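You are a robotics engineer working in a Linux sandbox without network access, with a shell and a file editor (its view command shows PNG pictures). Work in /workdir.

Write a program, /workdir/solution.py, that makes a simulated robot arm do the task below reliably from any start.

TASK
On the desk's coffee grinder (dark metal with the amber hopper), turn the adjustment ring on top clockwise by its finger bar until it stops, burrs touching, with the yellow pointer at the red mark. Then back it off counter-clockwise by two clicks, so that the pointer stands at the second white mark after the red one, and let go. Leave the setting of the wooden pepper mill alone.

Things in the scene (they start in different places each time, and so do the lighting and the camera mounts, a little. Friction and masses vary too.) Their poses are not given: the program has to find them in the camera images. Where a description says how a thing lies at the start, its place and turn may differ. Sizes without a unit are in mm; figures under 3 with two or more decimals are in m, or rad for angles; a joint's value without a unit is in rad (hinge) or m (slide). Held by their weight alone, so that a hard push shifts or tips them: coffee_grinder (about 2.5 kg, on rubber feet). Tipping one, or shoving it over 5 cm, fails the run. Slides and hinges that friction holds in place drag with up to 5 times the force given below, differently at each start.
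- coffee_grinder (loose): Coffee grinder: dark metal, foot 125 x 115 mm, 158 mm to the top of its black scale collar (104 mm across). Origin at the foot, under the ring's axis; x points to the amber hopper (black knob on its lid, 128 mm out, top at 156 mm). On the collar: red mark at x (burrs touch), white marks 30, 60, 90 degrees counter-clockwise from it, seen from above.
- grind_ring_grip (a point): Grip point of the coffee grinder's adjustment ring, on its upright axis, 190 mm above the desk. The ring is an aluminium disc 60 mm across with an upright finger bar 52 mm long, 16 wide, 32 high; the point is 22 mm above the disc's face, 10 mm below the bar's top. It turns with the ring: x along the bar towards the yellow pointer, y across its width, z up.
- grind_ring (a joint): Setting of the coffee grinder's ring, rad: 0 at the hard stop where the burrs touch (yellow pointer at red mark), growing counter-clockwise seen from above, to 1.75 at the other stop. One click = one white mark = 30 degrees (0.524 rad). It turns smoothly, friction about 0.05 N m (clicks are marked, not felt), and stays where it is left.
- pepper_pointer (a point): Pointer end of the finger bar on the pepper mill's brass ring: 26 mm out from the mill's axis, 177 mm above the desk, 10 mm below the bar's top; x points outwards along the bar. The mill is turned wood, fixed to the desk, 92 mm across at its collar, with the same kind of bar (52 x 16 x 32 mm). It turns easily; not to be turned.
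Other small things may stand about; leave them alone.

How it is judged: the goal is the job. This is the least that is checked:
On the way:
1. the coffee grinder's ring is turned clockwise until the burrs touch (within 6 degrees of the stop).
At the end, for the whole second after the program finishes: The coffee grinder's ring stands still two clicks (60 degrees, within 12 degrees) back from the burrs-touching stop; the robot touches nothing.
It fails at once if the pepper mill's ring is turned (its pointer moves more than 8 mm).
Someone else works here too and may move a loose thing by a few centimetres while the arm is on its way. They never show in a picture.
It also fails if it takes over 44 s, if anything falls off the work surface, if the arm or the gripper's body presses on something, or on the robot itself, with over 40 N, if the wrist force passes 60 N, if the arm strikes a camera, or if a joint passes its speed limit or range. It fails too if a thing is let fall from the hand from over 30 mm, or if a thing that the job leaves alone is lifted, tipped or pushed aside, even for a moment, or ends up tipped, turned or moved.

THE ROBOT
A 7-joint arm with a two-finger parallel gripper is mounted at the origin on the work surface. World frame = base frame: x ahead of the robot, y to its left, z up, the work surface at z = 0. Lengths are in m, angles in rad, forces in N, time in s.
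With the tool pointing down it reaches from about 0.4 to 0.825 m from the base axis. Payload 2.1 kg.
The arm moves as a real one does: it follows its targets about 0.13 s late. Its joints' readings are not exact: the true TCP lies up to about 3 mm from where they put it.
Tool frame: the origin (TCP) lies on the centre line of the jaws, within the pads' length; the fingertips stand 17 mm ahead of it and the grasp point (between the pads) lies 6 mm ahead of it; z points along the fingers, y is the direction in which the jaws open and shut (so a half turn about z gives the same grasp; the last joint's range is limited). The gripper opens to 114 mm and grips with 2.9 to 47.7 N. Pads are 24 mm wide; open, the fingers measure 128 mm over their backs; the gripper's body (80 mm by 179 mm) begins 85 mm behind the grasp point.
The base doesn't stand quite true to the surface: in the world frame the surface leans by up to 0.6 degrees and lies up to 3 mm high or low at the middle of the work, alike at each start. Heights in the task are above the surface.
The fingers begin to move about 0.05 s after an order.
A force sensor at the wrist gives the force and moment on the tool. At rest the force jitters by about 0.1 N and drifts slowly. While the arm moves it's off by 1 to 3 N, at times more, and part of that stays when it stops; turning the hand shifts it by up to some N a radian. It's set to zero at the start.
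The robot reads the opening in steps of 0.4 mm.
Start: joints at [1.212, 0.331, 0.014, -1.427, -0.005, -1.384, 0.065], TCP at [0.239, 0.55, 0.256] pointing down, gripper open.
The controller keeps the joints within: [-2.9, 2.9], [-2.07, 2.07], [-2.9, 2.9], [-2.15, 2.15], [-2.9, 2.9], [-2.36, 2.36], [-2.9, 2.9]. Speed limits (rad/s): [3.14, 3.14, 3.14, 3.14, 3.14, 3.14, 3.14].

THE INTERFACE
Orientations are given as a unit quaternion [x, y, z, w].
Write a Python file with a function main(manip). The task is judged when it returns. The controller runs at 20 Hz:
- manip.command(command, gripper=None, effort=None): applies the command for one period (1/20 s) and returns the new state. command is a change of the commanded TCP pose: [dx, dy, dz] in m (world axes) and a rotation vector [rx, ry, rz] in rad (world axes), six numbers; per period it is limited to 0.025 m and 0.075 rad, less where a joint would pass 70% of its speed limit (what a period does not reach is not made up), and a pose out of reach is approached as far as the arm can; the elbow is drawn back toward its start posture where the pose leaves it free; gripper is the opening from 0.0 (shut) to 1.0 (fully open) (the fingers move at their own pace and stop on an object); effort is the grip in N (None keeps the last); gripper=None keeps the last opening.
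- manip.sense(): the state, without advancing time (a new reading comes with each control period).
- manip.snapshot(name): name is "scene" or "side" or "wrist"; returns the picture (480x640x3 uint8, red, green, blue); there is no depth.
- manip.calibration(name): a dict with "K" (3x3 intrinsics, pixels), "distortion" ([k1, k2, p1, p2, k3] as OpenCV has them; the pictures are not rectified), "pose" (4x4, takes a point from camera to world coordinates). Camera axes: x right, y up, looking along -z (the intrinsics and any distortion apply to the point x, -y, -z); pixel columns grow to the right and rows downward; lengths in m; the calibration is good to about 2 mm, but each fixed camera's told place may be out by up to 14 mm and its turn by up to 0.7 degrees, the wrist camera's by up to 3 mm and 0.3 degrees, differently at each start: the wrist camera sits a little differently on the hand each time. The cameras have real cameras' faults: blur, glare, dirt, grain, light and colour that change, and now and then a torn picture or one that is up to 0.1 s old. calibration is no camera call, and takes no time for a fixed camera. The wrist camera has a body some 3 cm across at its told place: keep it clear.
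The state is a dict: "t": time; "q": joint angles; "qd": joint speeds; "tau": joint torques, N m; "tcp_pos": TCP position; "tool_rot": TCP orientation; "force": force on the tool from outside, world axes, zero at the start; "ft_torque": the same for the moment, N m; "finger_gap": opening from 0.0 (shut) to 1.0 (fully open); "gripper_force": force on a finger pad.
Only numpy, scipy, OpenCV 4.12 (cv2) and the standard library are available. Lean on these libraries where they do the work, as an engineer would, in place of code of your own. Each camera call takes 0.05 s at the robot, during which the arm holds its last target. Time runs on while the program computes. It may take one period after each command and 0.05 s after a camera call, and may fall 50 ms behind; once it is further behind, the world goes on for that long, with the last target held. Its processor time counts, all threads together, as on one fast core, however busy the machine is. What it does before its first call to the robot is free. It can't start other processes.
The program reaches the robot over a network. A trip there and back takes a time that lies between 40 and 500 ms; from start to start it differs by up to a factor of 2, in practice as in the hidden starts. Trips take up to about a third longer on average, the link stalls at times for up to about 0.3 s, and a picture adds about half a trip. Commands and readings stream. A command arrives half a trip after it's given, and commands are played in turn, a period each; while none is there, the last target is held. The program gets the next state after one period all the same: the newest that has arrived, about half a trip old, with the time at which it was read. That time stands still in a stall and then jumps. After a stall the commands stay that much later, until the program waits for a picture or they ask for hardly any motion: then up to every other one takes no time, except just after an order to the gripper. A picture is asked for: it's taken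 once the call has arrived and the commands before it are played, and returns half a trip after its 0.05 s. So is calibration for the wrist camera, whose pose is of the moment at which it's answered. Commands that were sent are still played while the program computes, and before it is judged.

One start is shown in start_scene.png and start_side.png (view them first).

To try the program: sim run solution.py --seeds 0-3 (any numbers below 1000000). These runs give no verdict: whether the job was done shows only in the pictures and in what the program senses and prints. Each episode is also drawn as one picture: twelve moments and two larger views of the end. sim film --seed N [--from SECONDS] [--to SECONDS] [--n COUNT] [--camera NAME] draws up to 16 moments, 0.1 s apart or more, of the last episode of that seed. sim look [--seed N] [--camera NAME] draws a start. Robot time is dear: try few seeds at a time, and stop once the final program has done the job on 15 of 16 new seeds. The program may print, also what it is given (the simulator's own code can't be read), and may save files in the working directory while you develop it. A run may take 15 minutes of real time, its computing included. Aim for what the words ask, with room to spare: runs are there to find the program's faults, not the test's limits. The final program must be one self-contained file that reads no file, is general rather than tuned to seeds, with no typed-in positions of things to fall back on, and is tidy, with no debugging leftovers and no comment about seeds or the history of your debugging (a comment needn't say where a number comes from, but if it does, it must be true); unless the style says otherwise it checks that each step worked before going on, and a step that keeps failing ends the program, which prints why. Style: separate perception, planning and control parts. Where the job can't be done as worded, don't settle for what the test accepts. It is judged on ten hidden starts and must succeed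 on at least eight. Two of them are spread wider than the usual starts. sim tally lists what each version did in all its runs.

View /workdir/start_scene.png

View /workdir/start_side.png

```bash
cd /workdir; ls -la; sim --help; sim run --help; sim look --help; sim film --help; nproc; python3 -c "import cv2,scipy;print(cv2.__version__)"
```

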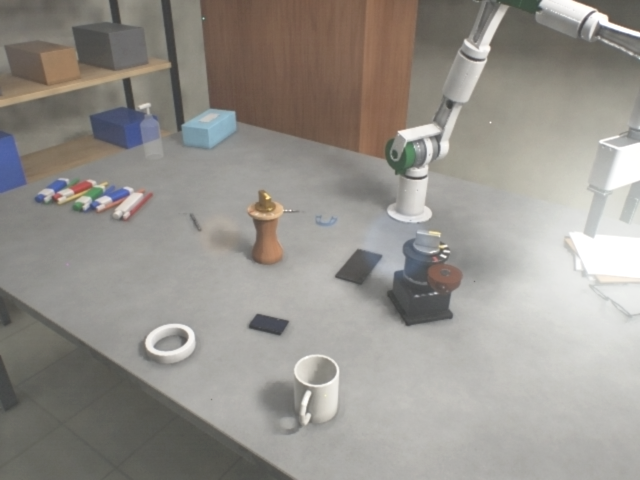

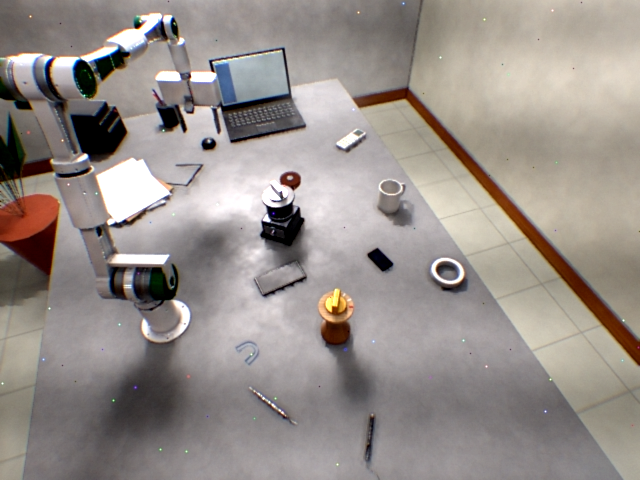

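```text
total 700
drwxr-xr-x  3 agent agent   4096 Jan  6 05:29 .
drwxr-xr-x 23 root  root    4096 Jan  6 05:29 ..
drwxr-xr-x  2 agent agent   4096 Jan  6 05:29 pics
-rw-r--r--  1 agent agent 321494 Jan  1  1970 start_scene.png
-rw-r--r--  1 agent agent 378979 Jan  1  1970 start_side.png
usage: sim [-h] {run,look,film,tally} ...

positional arguments:
  {run,look,film,tally}

options:
  -h, --help            show this help message and exit
usage: sim run [-h] [--seeds SEEDS] [--film] program

positional arguments:
  program

options:
  -h, --help     show this help message and exit
  --seeds SEEDS
  --film
usage: sim look [-h] [--seed SEED] [--camera CAMERA]

options:
  -h, --help       show this help message and exit
  --seed SEED
  --camera CAMERA
usage: sim film [-h] [--seed SEED] [--from START] [--to STOP] [--n N]
                [--camera CAMERA]

options:
  -h, --help       show this help message and exit
  --seed SEED
  --from START
  --to STOP
  --n N
  --camera CAMERA
4
4.12.0
```

```bash
cd /workdir; for s in 1 2 3 4 5 6; do for c in scene side; do sim look --seed $s --camera $c; done; done; sim look --seed 1 --camera wrist; ls pics; sim tally
```

```text
picture: /workdir/pics/look_1.png
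picture: /workdir/pics/look_2.png
picture: /workdir/pics/look_3.png
picture: /workdir/pics/look_4.png
picture: /workdir/pics/look_5.png
picture: /workdir/pics/look_6.png
picture: /workdir/pics/look_7.png
picture: /workdir/pics/look_8.png
picture: /workdir/pics/look_9.png
picture: /workdir/pics/look_10.png
picture: /workdir/pics/look_11.png
picture: /workdir/pics/look_12.png
picture: /workdir/pics/look_13.png
look_1.png
look_10.png
look_11.png
look_12.png
look_13.png
look_2.png
look_3.png
look_4.png
look_5.png
look_6.png
look_7.png
look_8.png
look_9.png
no runs yet
```

```bash
cd /workdir; python3 -c "
import cv2,numpy as np
I=[cv2.imread(f'pics/look_{i}.png') for i in range(1,14)]
print([i.shape for i in I])
cv2.imwrite('a.png',np.vstack([np.hstack(I[0:6:2]),np.hstack(I[1:6:2])]))
cv2.imwrite('b.png',np.vstack([np.hstack(I[6:12:2]),np.hstack(I[7:12:2])]))
"
```

View /workdir/a.png

View /workdir/b.png

View /workdir/pics/look_13.png

```text
[(480, 640, 3), (480, 640, 3), (480, 640, 3), (480, 640, 3), (480, 640, 3), (480, 640, 3), (480, 640, 3), (480, 640, 3), (480, 640, 3), (480, 640, 3), (480, 640, 3), (480, 640, 3), (480, 640, 3)]
```

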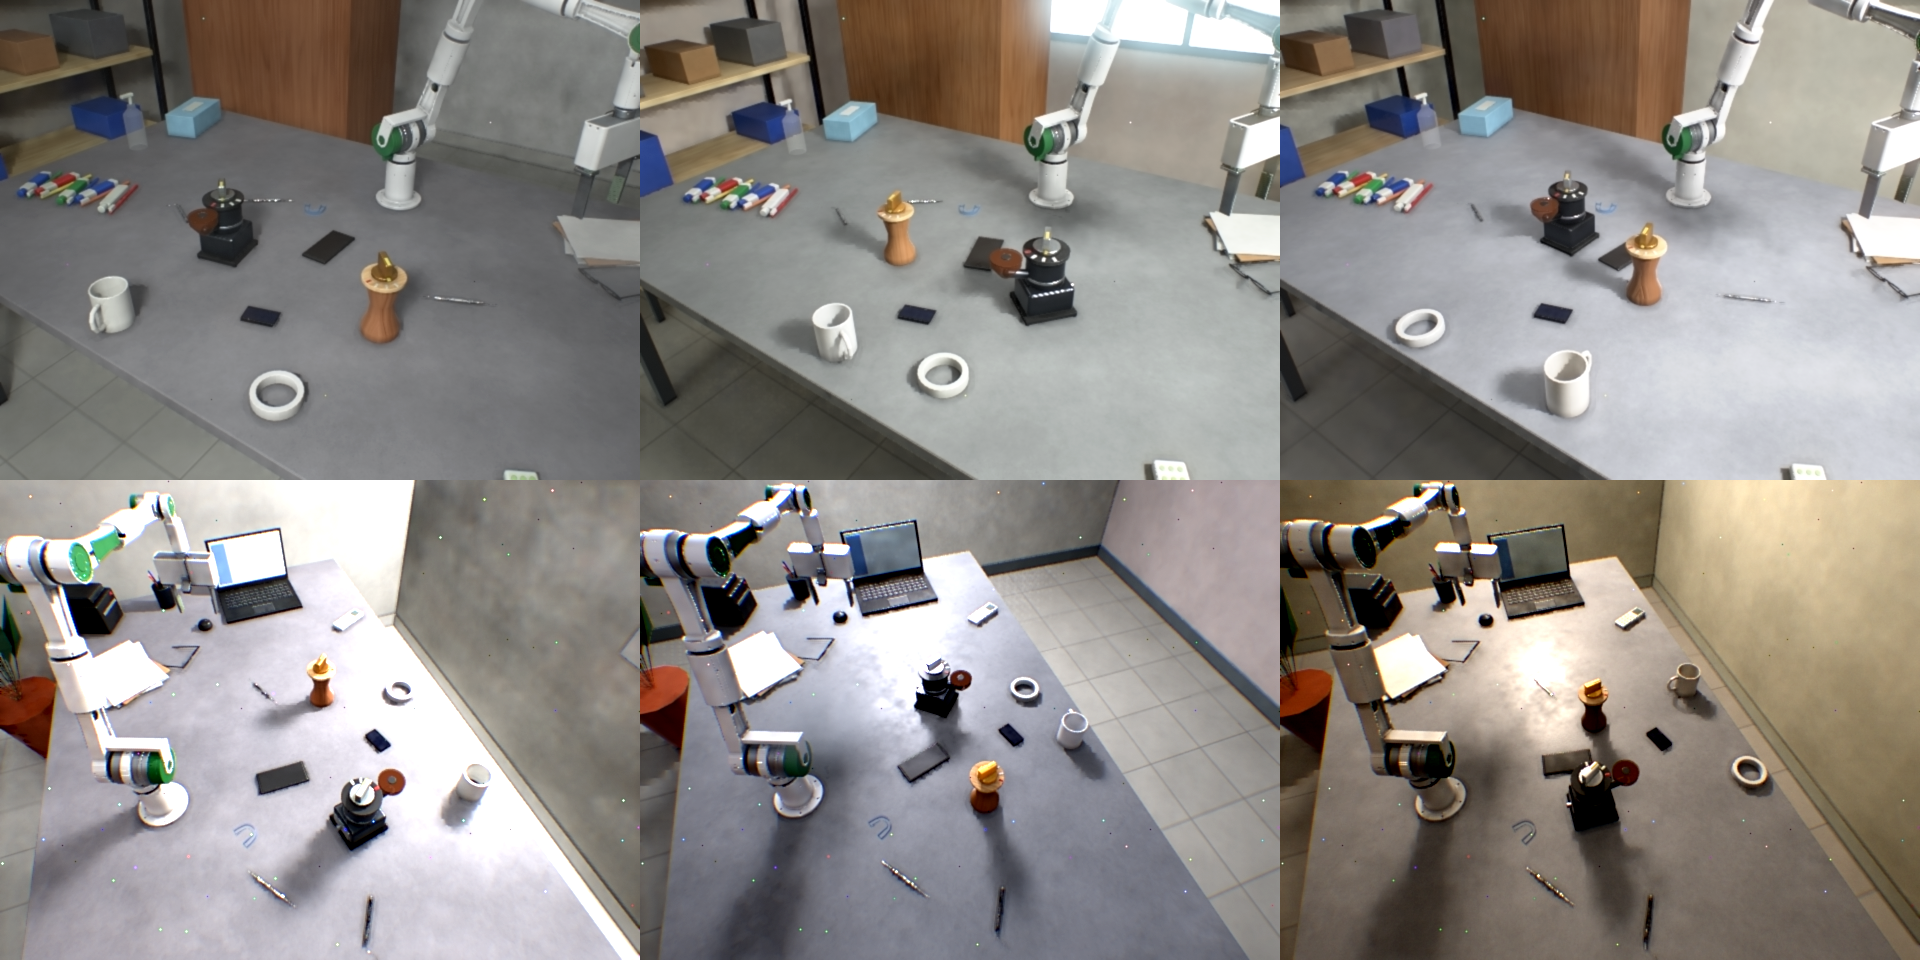

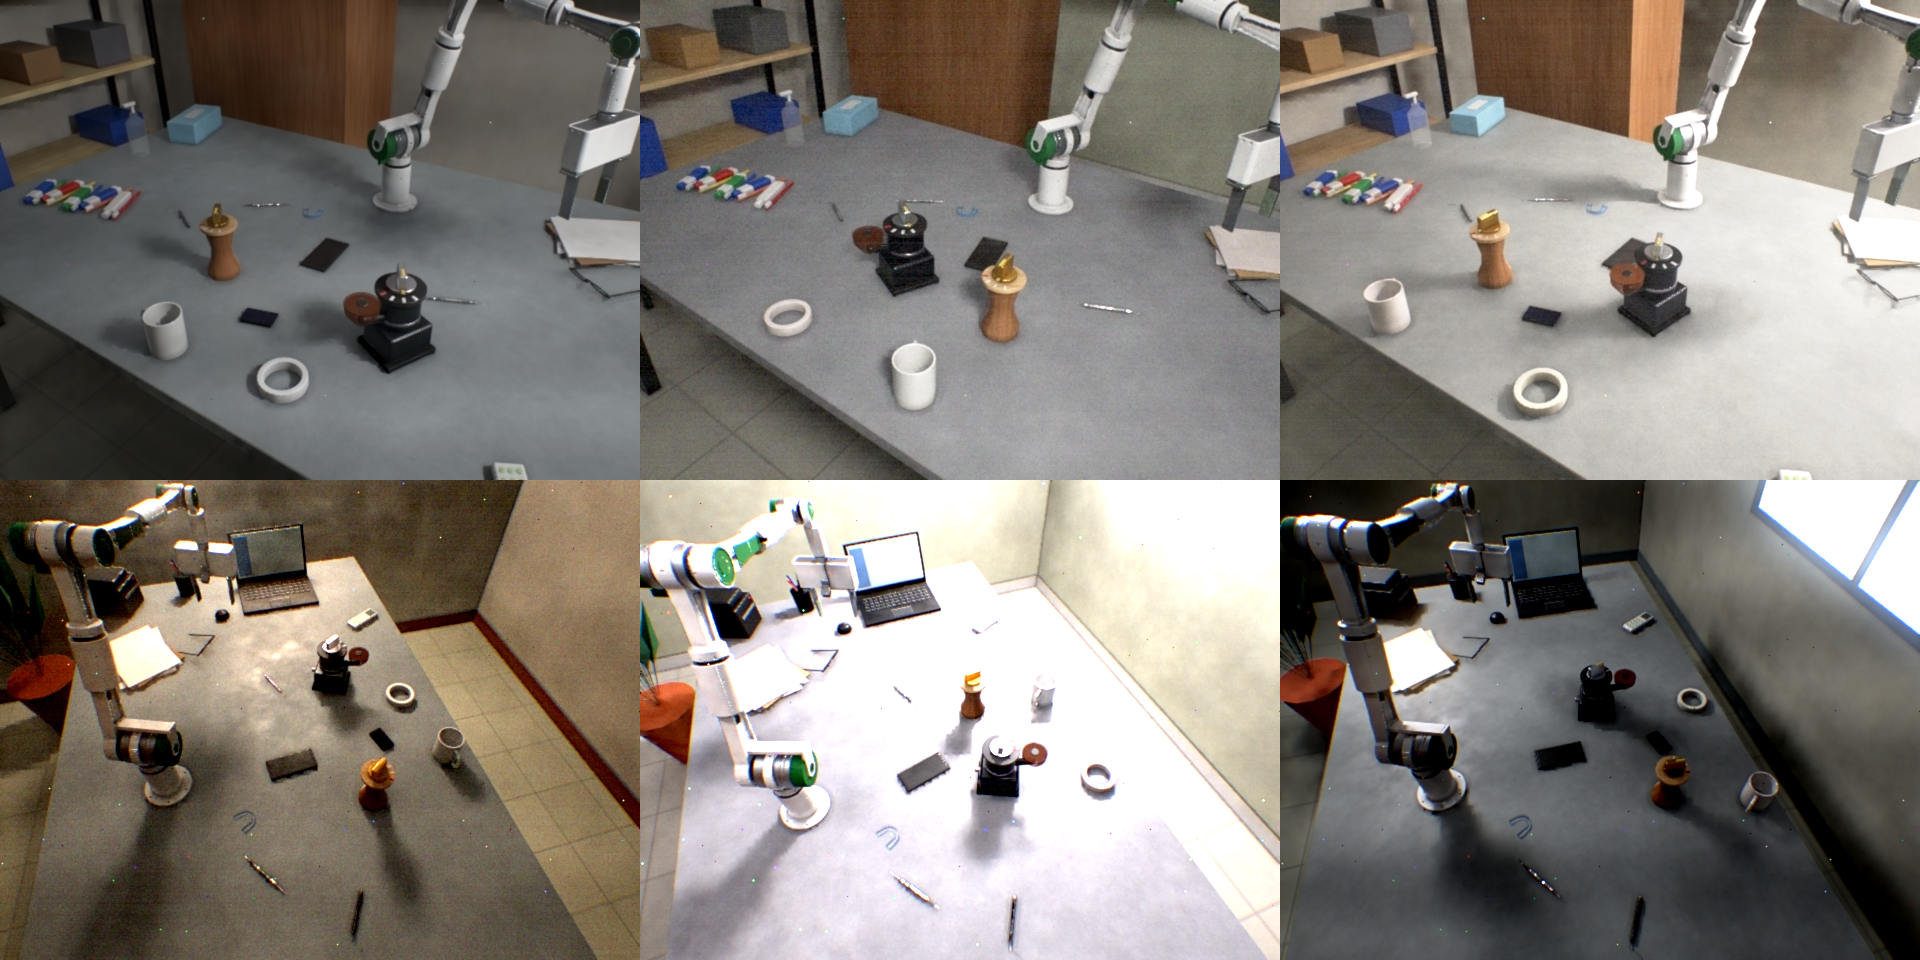

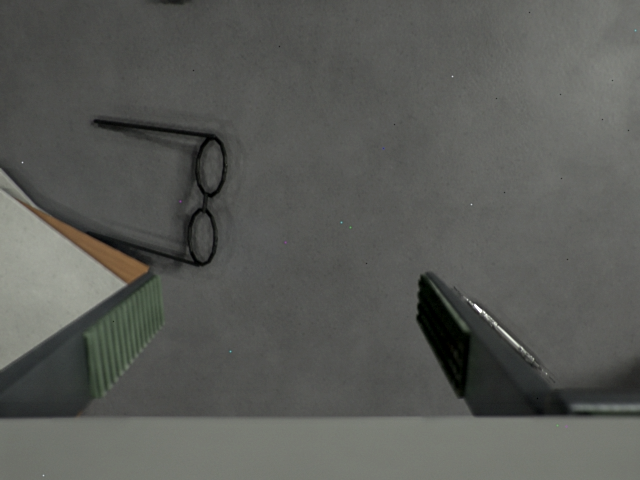

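```bash
cd /workdir; mkdir -p data; cat > probe0.py <<'E'
import numpy as np, pickle, time
from scipy.spatial.transform import Rotation as R
def main(m):
    np.set_printoptions(precision=4,suppress=True)
    s=m.sense(); print(s); print(R.from_quat(s['tool_rot']).as_matrix())
    for n in ('scene','side','wrist'):
        c=m.calibration(n); print(n,c, m.sense()['t'])
    T=np.eye(4);T[:3,:3]=R.from_quat(s['tool_rot']).as_matrix();T[:3,3]=s['tcp_pos']
    print(np.linalg.inv(T)@c['pose'])
    for n in ('scene','side','wrist'):
        m.snapshot(n); print(m.sense()['t'])
E
sim run probe0.py --seeds 1
```

```text
seed 1: ran (1.68 s)
  peaks (forces smoothed over 0.04 s; joint_speed as a share of its limit): {'wrist_N': 0.29, 'joint_speed': 0.0}
  printed:
    {'t': 0.0, 'q': array([ 1.2106,  0.3306,  0.0172, -1.4273, -0.0045, -1.3803,  0.0661]), 'qd': array([ 0.0047, -0.0002,  0.0038,  0.0026,  0.0009,  0.0041,  0.0063]), 'tau': array([  0.2574, -23.8773,  -0.7394,  12.5441,  -0.4532,   0.0007,
             0.0239]), 'tcp_pos': array([0.2387, 0.5519, 0.2554]), 'tool_rot': array([ 0.836 ,  0.5487,  0.001 , -0.0015]), 'force': array([0., 0., 0.]), 'ft_torque': array([ 0.0022, -0.0051,  0.0015]), 'gripper_force': 0.0, 'finger_gap': 1.0014091949973578}
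    [[ 0.3979  0.9174  0.0001]
     [ 0.9174 -0.3979  0.0036]
     [ 0.0033 -0.0014 -1.    ]]
    scene {'K': array([[537.64,   0.  , 319.5 ],
           [  0.  , 537.64, 239.5 ],
           [  0.  ,   0.  ,   1.  ]]), 'distortion': array([0., 0., 0., 0., 0.]), 'pose': array([[-0.5506, -0.4459,  0.7057,  1.374 ],
           [ 0.8348, -0.2945,  0.4652,  0.6092],
           [ 0.0004,  0.8453,  0.5343,  0.7718],
           [ 0.    ,  0.    ,  0.    ,  1.    ]])} 0.0
    side {'K': array([[391.97,   0.  , 324.31],
           [  0.  , 391.51, 243.04],
           [  0.  ,   0.  ,   1.  ]]), 'distortion': array([-0.0529,  0.0582,  0.0001,  0.0002, -0.0191]), 'pose': array([[ 0.9428,  0.2674, -0.1991,  0.2811],
           [-0.3332,  0.7354, -0.5901, -0.656 ],
           [-0.0114,  0.6226,  0.7824,  1.0237],
           [ 0.    ,  0.    ,  0.    ,  1.    ]])} 0.0
    wrist {'K': array([[426.6133,   0.    , 319.5   ],
           [  0.    , 426.36  , 239.5   ],
           [  0.    ,   0.    ,   1.    ]]), 'distortion': array([-0.0584,  0.055 ,  0.    ,  0.    ,  0.    ]), 'pose': array([[ 0.9175,  0.3874,  0.0904,  0.2758],
           [-0.3978,  0.8942,  0.2052,  0.6067],
           [-0.0014, -0.2243,  0.9745,  0.4179],
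           [ 0.    ,  0.    ,  0.    ,  1.    ]])} 0.025
    [[ 0.0001  0.9738  0.2275  0.0656]
     [ 1.     -0.0001 -0.      0.0121]
     [ 0.      0.2275 -0.9738 -0.1623]
     [ 0.      0.      0.      1.    ]]
    0.1417
    0.25
    0.3583
1 run
```

```bash
cd /workdir; python3 -c "
import cv2,numpy as np
I=[cv2.imread(f'pics/look_{i}.png') for i in range(1,13)]
c=[(220,220),(365,325),(400,275),(300,205),(285,210),(315,310),(395,315),(335,185),(260,245),(365,285),(370,280),(320,210)]
T=[cv2.resize(i[y-60:y+60,x-60:x+60],None,fx=3.3,fy=3.3,interpolation=cv2.INTER_CUBIC) for i,(x,y) in zip(I,c)]
cv2.imwrite('a.png',np.vstack([np.hstack(T[k*4:k*4+4]) for k in range(3)]))
"
```

View /workdir/a.png

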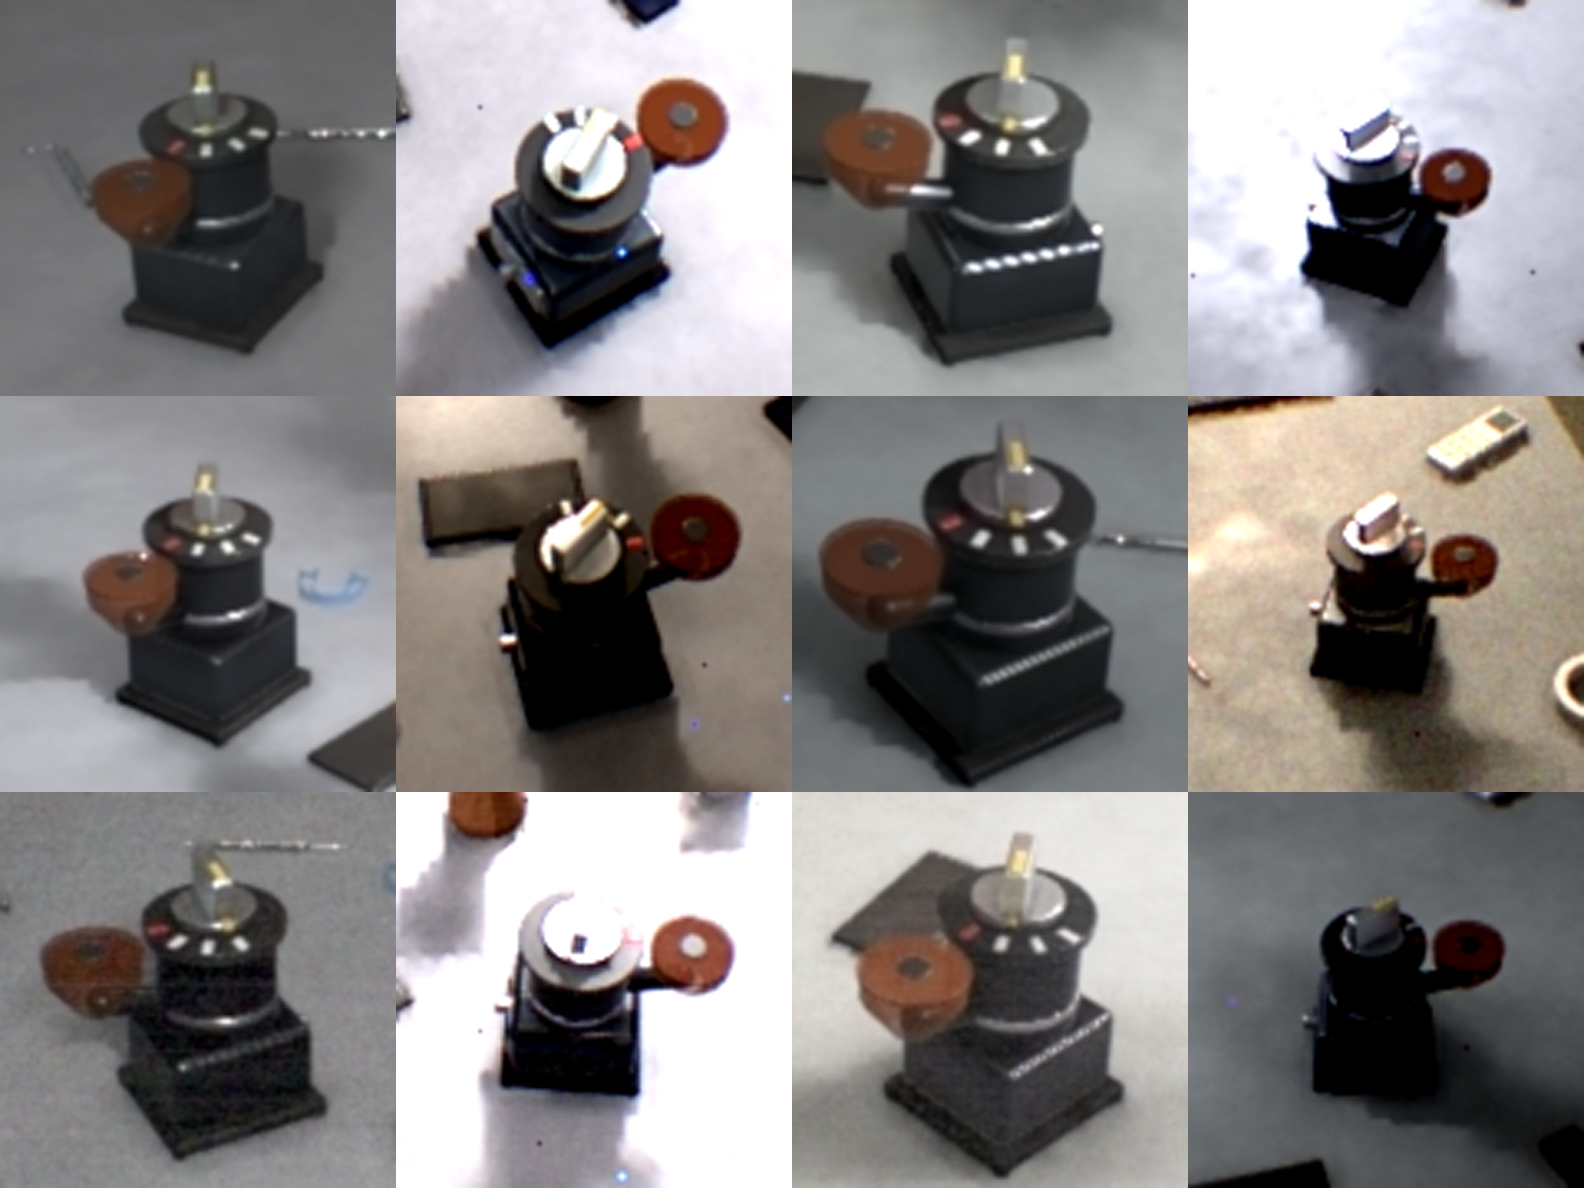

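```bash
cd /workdir; cat > probe1.py <<'E'
import numpy as np, pickle, time, cv2, os
from scipy.spatial.transform import Rotation as R
from scipy import ndimage
def project(c,P):
    T=c['pose'];p=(P-T[:3,3])@T[:3,:3]
    x=p[...,0]/-p[...,2];y=p[...,1]/p[...,2]
    k1,k2,p1,p2,k3=c['distortion'];r2=np.minimum(x*x+y*y,1.5);f=1+r2*(k1+r2*(k2+r2*k3))
    K=c['K']
    return np.stack([K[0,0]*x*f+K[0,2],K[1,1]*y*f+K[1,2]],-1)
def samp(im,uv):
    s=uv.shape[:-1];uv=uv.reshape(-1,s[-1],2).astype(np.float32)
    return cv2.remap(im,uv,None,cv2.INTER_LINEAR).reshape(s)
def coarse(views):
    xs=np.arange(.2,.95,.01);ys=np.arange(-.55,.55,.01)
    X,Y=np.meshgrid(xs,ys,indexing='ij')
    body=0;hop=0
    for im,c in views:
        im=cv2.medianBlur(im,3);v=im.max(2)
        bg=cv2.resize(cv2.medianBlur(cv2.resize(v,None,fx=.25,fy=.25,interpolation=cv2.INTER_AREA),41),(640,480)).astype(np.float32)+5
        dark=cv2.GaussianBlur(np.clip((0.85-v/bg)/0.4,0,1).astype(np.float32),(0,0),4)
        f=im.astype(np.float32)
        amb=cv2.GaussianBlur(np.clip(((f[...,0]-f[...,1])/(f[...,0]+10)-.15)/.2,0,1),(0,0),3)
        at=lambda m,z:samp(m,project(c,np.stack([X,Y,X*0+z],-1)))
        body=body+np.mean([at(dark,z) for z in (.0,.03,.06,.09)],0)/2
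        hop=hop+at(amb,.14)/2
    best=(-1,)
    for a in np.arange(0,360,10)*np.pi/180:
        S=body*(.5+ndimage.shift(hop,(-12.8*np.cos(a),-12.8*np.sin(a)),order=1))
        i=np.unravel_index(S.argmax(),S.shape)
        if S[i]>best[0]:best=(S[i],X[i],Y[i],a)
    return best
def main(m):
    np.set_printoptions(precision=4,suppress=True)
    D={'w':[]}
    D['f']=[(m.snapshot(n),m.calibration(n)) for n in('scene','side')]
    sc,x,y,a=coarse(D['f']);print(sc,x,y,np.degrees(a),m.sense()['t']);D['c']=(x,y,a)
    s=m.sense();cp=s['tcp_pos'].copy();cr=R.from_quat(s['tool_rot'])
    def go(p,yaw):
        nonlocal cp,cr
        r=R.from_euler('z',yaw)*R.from_euler('x',np.pi)
        d=np.array(p)-cp;w=(r*cr.inv()).as_rotvec()
        n=int(max(np.linalg.norm(d)/.010,np.linalg.norm(w)/.035,6))
        u=np.diff((1-np.cos(np.linspace(0,np.pi,n+1)))/2)
        for k in u:m.command(np.r_[d*k,w*k])
        for k in range(8):s=m.command(np.zeros(6))
        cp=np.array(p);cr=r
        D['w'].append((m.snapshot('wrist'),m.calibration('wrist'),m.sense()))
        print(s['t'],s['tcp_pos']-cp,(R.from_quat(s['tool_rot'])*r.inv()).as_rotvec(),s['q'],s['force'],s['ft_torque'])
    a=(a+np.pi)%(2*np.pi)-np.pi
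    go([cp[0],cp[1],.31],1.16)
    yaw=a+1.0
    e=np.array([np.cos(yaw),np.sin(yaw)])
    go([*(np.array([x,y])-.02*e),.31],yaw)
    go([*(np.array([x,y])-.02*e),.24],yaw)
    go([x,y,.24],a+.3)
    pickle.dump(D,open(f'data/p1_{x:.2f}_{y:.2f}_{a:.1f}.pkl','wb'))
E
sim run probe1.py --seeds 1-6; ls data
```

```text
seed 1: ran (9.62 s)
  peaks (forces smoothed over 0.04 s; joint_speed as a share of its limit): {'wrist_N': 1.13, 'joint_speed': 0.37}
  printed:
    1.3133982 0.49000000000000027 -0.23999999999999977 0.0 0.2083
    0.9083 [ 0.0001 -0.0014  0.0001] [-0.0027 -0.0001 -0.0002] [ 1.2063  0.3159  0.0236 -1.3246 -0.0083 -1.5037  0.0695] [ 0.1185  0.4229 -0.2981] [-0.0056 -0.0095  0.0054]
    5.6833 [ 0.0016 -0.0017 -0.0002] [-0.004   0.0013  0.0008] [-0.1175  0.2779 -0.3908 -1.4124  0.1011 -1.471  -1.5055] [-0.0378  0.1292 -0.2697] [-0.0088 -0.0258  0.0048]
    6.6167 [ 0.0005 -0.0016  0.0003] [-0.0035  0.0006 -0.0004] [-0.1788  0.2835 -0.3056 -1.5515  0.0835 -1.3188 -1.4932] [ 0.0786  0.193  -0.17  ] [ 0.0003 -0.0178 -0.0035]
    8.1417 [ 0.     -0.001  -0.0013] [-0.0014  0.0052 -0.0022] [-0.1742  0.2814 -0.2655 -1.5528  0.0717 -1.3215 -0.7455] [-0.6915 -0.1209  0.2782] [-0.0077 -0.0227 -0.0068]
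seed 2: ran (7.8 s)
  peaks (forces smoothed over 0.04 s; joint_speed as a share of its limit): {'wrist_N': 1.12, 'joint_speed': 0.36}
  printed:
    1.2694156 0.46000000000000024 0.1900000000000006 349.99999999999994 0.35
    1.05 [ 0.     -0.0014  0.0001] [-0.0027 -0.0001 -0.0001] [ 1.2063  0.3159  0.0235 -1.3246 -0.0083 -1.5037  0.0694] [ 0.3216 -0.3673  0.078 ] [-0.001  -0.0141  0.0041]
    3.7833 [ 0.0007 -0.0008 -0.0003] [-0.0033  0.0017  0.001 ] [ 0.683   0.1056 -0.2523 -1.5907  0.0242 -1.4515 -0.3974] [-0.3738 -0.1028  0.3057] [-0.0057 -0.0247 -0.0052]
    4.725 [ 0.0005 -0.0012  0.0014] [-0.0014 -0.0006 -0.0001] [ 0.6445  0.1258 -0.2129 -1.7218  0.0259 -1.2969 -0.3991] [ 0.4625 -0.4691  0.3424] [-0.0056 -0.0161 -0.0041]
    6.2833 [-0.0003 -0.0016 -0.0013] [-0.0028  0.0054 -0.0026] [ 0.6305  0.1636 -0.1884 -1.6849  0.0314 -1.3022  0.3131] [-0.113  -0.7623 -0.1667] [-0.0061 -0.0253 -0.0079]
seed 3: ran (9.42 s)
  peaks (forces smoothed over 0.04 s; joint_speed as a share of its limit): {'wrist_N': 1.11, 'joint_speed': 0.37}
  printed:
    1.4008114 0.37000000000000016 -0.19999999999999973 20.0 0.2167
    0.9167 [ 0.0001 -0.0014  0.0001] [-0.0026 -0.     -0.0002] [ 1.2063  0.3159  0.0236 -1.3246 -0.0082 -1.5036  0.0695] [-0.0298 -0.0118 -0.6965] [-0.0134 -0.0072 -0.0048]
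    5.4083 [ 0.0015 -0.0007 -0.0001] [-0.0038 -0.0003  0.0033] [ 0.1532  0.0386 -0.5992 -1.6651  0.0187 -1.4428 -1.8004] [ 0.0467 -0.2022 -0.2285] [-0.0024 -0.0102  0.0062]
    6.3167 [ 0.0004 -0.002   0.0001] [-0.0035 -0.0002 -0.0014] [ 0.0264  0.0561 -0.486  -1.8053  0.0242 -1.285  -1.8134] [-0.0214 -0.1194 -0.3151] [-0.0129 -0.0179 -0.0004]
    7.9 [ 0.0004 -0.0015  0.0001] [-0.0031  0.0015 -0.0027] [-0.0781  0.0168 -0.326  -1.8373  0.002  -1.2886 -1.051 ] [ 0.0506 -0.4226 -0.1644] [-0.0115 -0.0263 -0.01  ]
seed 4: ran (7.82 s, 0.05 s of it while the program computed)
  peaks (forces smoothed over 0.04 s; joint_speed as a share of its limit): {'wrist_N': 1.28, 'joint_speed': 0.36}
  printed:
    1.3895234 0.5400000000000003 0.25000000000000067 0.0 0.2583
    0.9667 [-0.0001 -0.0014  0.0001] [-0.0027  0.0001 -0.0001] [ 1.2062  0.3159  0.0236 -1.3246 -0.0082 -1.5038  0.0692] [ 0.734   0.2138 -0.3001] [-0.0004 -0.0259  0.0035]
    3.675 [ 0.0001 -0.001  -0.0002] [-0.0032  0.0014  0.0011] [ 0.595   0.2993 -0.1549 -1.3586  0.0434 -1.4897 -0.5579] [ 0.263   0.3923 -0.1936] [ 0.0137 -0.0248  0.0052]
    4.65 [ 0.0001 -0.0014  0.0028] [-0.0018 -0.0011 -0.0003] [ 0.5766  0.3144 -0.1281 -1.4871  0.0384 -1.3425 -0.5537] [ 0.8562  0.1874 -0.2044] [ 0.0081 -0.0186  0.0081]
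    6.3167 [-0.0004 -0.0016 -0.002 ] [-0.004   0.0059 -0.0024] [ 0.6024  0.359  -0.1462 -1.4405  0.0515 -1.3529  0.1563] [0.0468 0.4052 0.2215] [ 0.0025 -0.0266  0.0015]
seed 5: ran (9.32 s)
  peaks (forces smoothed over 0.04 s; joint_speed as a share of its limit): {'wrist_N': 1.12, 'joint_speed': 0.37}
  printed:
    1.3853474 0.5200000000000002 -0.12999999999999967 349.99999999999994 0.375
    1.0833 [-0.     -0.0014  0.0002] [-0.0026  0.     -0.0001] [ 1.2062  0.3158  0.0236 -1.3246 -0.0082 -1.5038  0.0693] [ 0.1271 -0.1618  0.0248] [-0.0169 -0.0311  0.0115]
    5.35 [ 0.0012 -0.0012 -0.0007] [-0.0034  0.0027  0.001 ] [ 0.0906  0.234  -0.3648 -1.4608  0.0793 -1.4637 -1.1001] [ 0.7841  0.2427 -0.3313] [-0.0104 -0.0634  0.0014]
    6.3167 [ 0.0004 -0.0015  0.0006] [-0.0032  0.0007 -0.0002] [ 0.0282  0.2422 -0.2845 -1.5978  0.0663 -1.3115 -1.0908] [ 0.0403  0.0413 -0.2454] [-0.0128 -0.0391 -0.0042]
    7.8417 [-0.0003 -0.0012 -0.0006] [-0.0014  0.0044 -0.0022] [ 0.0263  0.2559 -0.2477 -1.5803  0.0618 -1.3174 -0.3527] [ 0.6996 -0.6838 -0.2743] [-0.0406 -0.0747 -0.0074]
seed 6: ran (8.01 s)
  peaks (forces smoothed over 0.04 s; joint_speed as a share of its limit): {'wrist_N': 1.11, 'joint_speed': 0.36}
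  printed:
    1.3685356 0.5000000000000002 0.1800000000000006 0.0 0.2583
    0.95 [-0.0001 -0.0014  0.0001] [-0.0026  0.0001 -0.    ] [ 1.2062  0.3159  0.0235 -1.3246 -0.0081 -1.5037  0.0692] [-0.0359  0.1519 -0.2347] [-0.002   0.0002 -0.0004]
    4.0417 [ 0.0004 -0.001  -0.0003] [-0.0034  0.0015  0.001 ] [ 0.5889  0.1791 -0.2287 -1.5096  0.038  -1.4601 -0.6415] [ 0.1544 -0.0522 -0.2593] [-0.0039 -0.0172 -0.006 ]
    4.9833 [ 0.0004 -0.0013  0.0014] [-0.002  -0.0011 -0.0001] [ 0.5542  0.1972 -0.188  -1.6402  0.0356 -1.3074 -0.6394] [ 0.0564 -0.3812 -0.2057] [-0.0119 -0.0055 -0.0052]
    6.5167 [-0.0004 -0.0015 -0.0015] [-0.0033  0.0055 -0.0023] [ 0.564   0.2329 -0.1805 -1.6039  0.0418 -1.315   0.0798] [ 0.2643 -0.8613 -0.2761] [-0.0257 -0.0332  0.0123]
seed 1 drawn, picture: /workdir/pics/film_7_1.png
seed 2 drawn, picture: /workdir/pics/film_7_2.png
seed 3 drawn, picture: /workdir/pics/film_7_3.png
seed 4 drawn, picture: /workdir/pics/film_7_4.png
seed 5 drawn, picture: /workdir/pics/film_7_5.png
seed 6 drawn, picture: /workdir/pics/film_7_6.png
6 run
p1_0.37_-0.20_0.3.pkl
p1_0.46_0.19_-0.2.pkl
p1_0.49_-0.24_0.0.pkl
p1_0.50_0.18_0.0.pkl
p1_0.52_-0.13_-0.2.pkl
p1_0.54_0.25_0.0.pkl
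```

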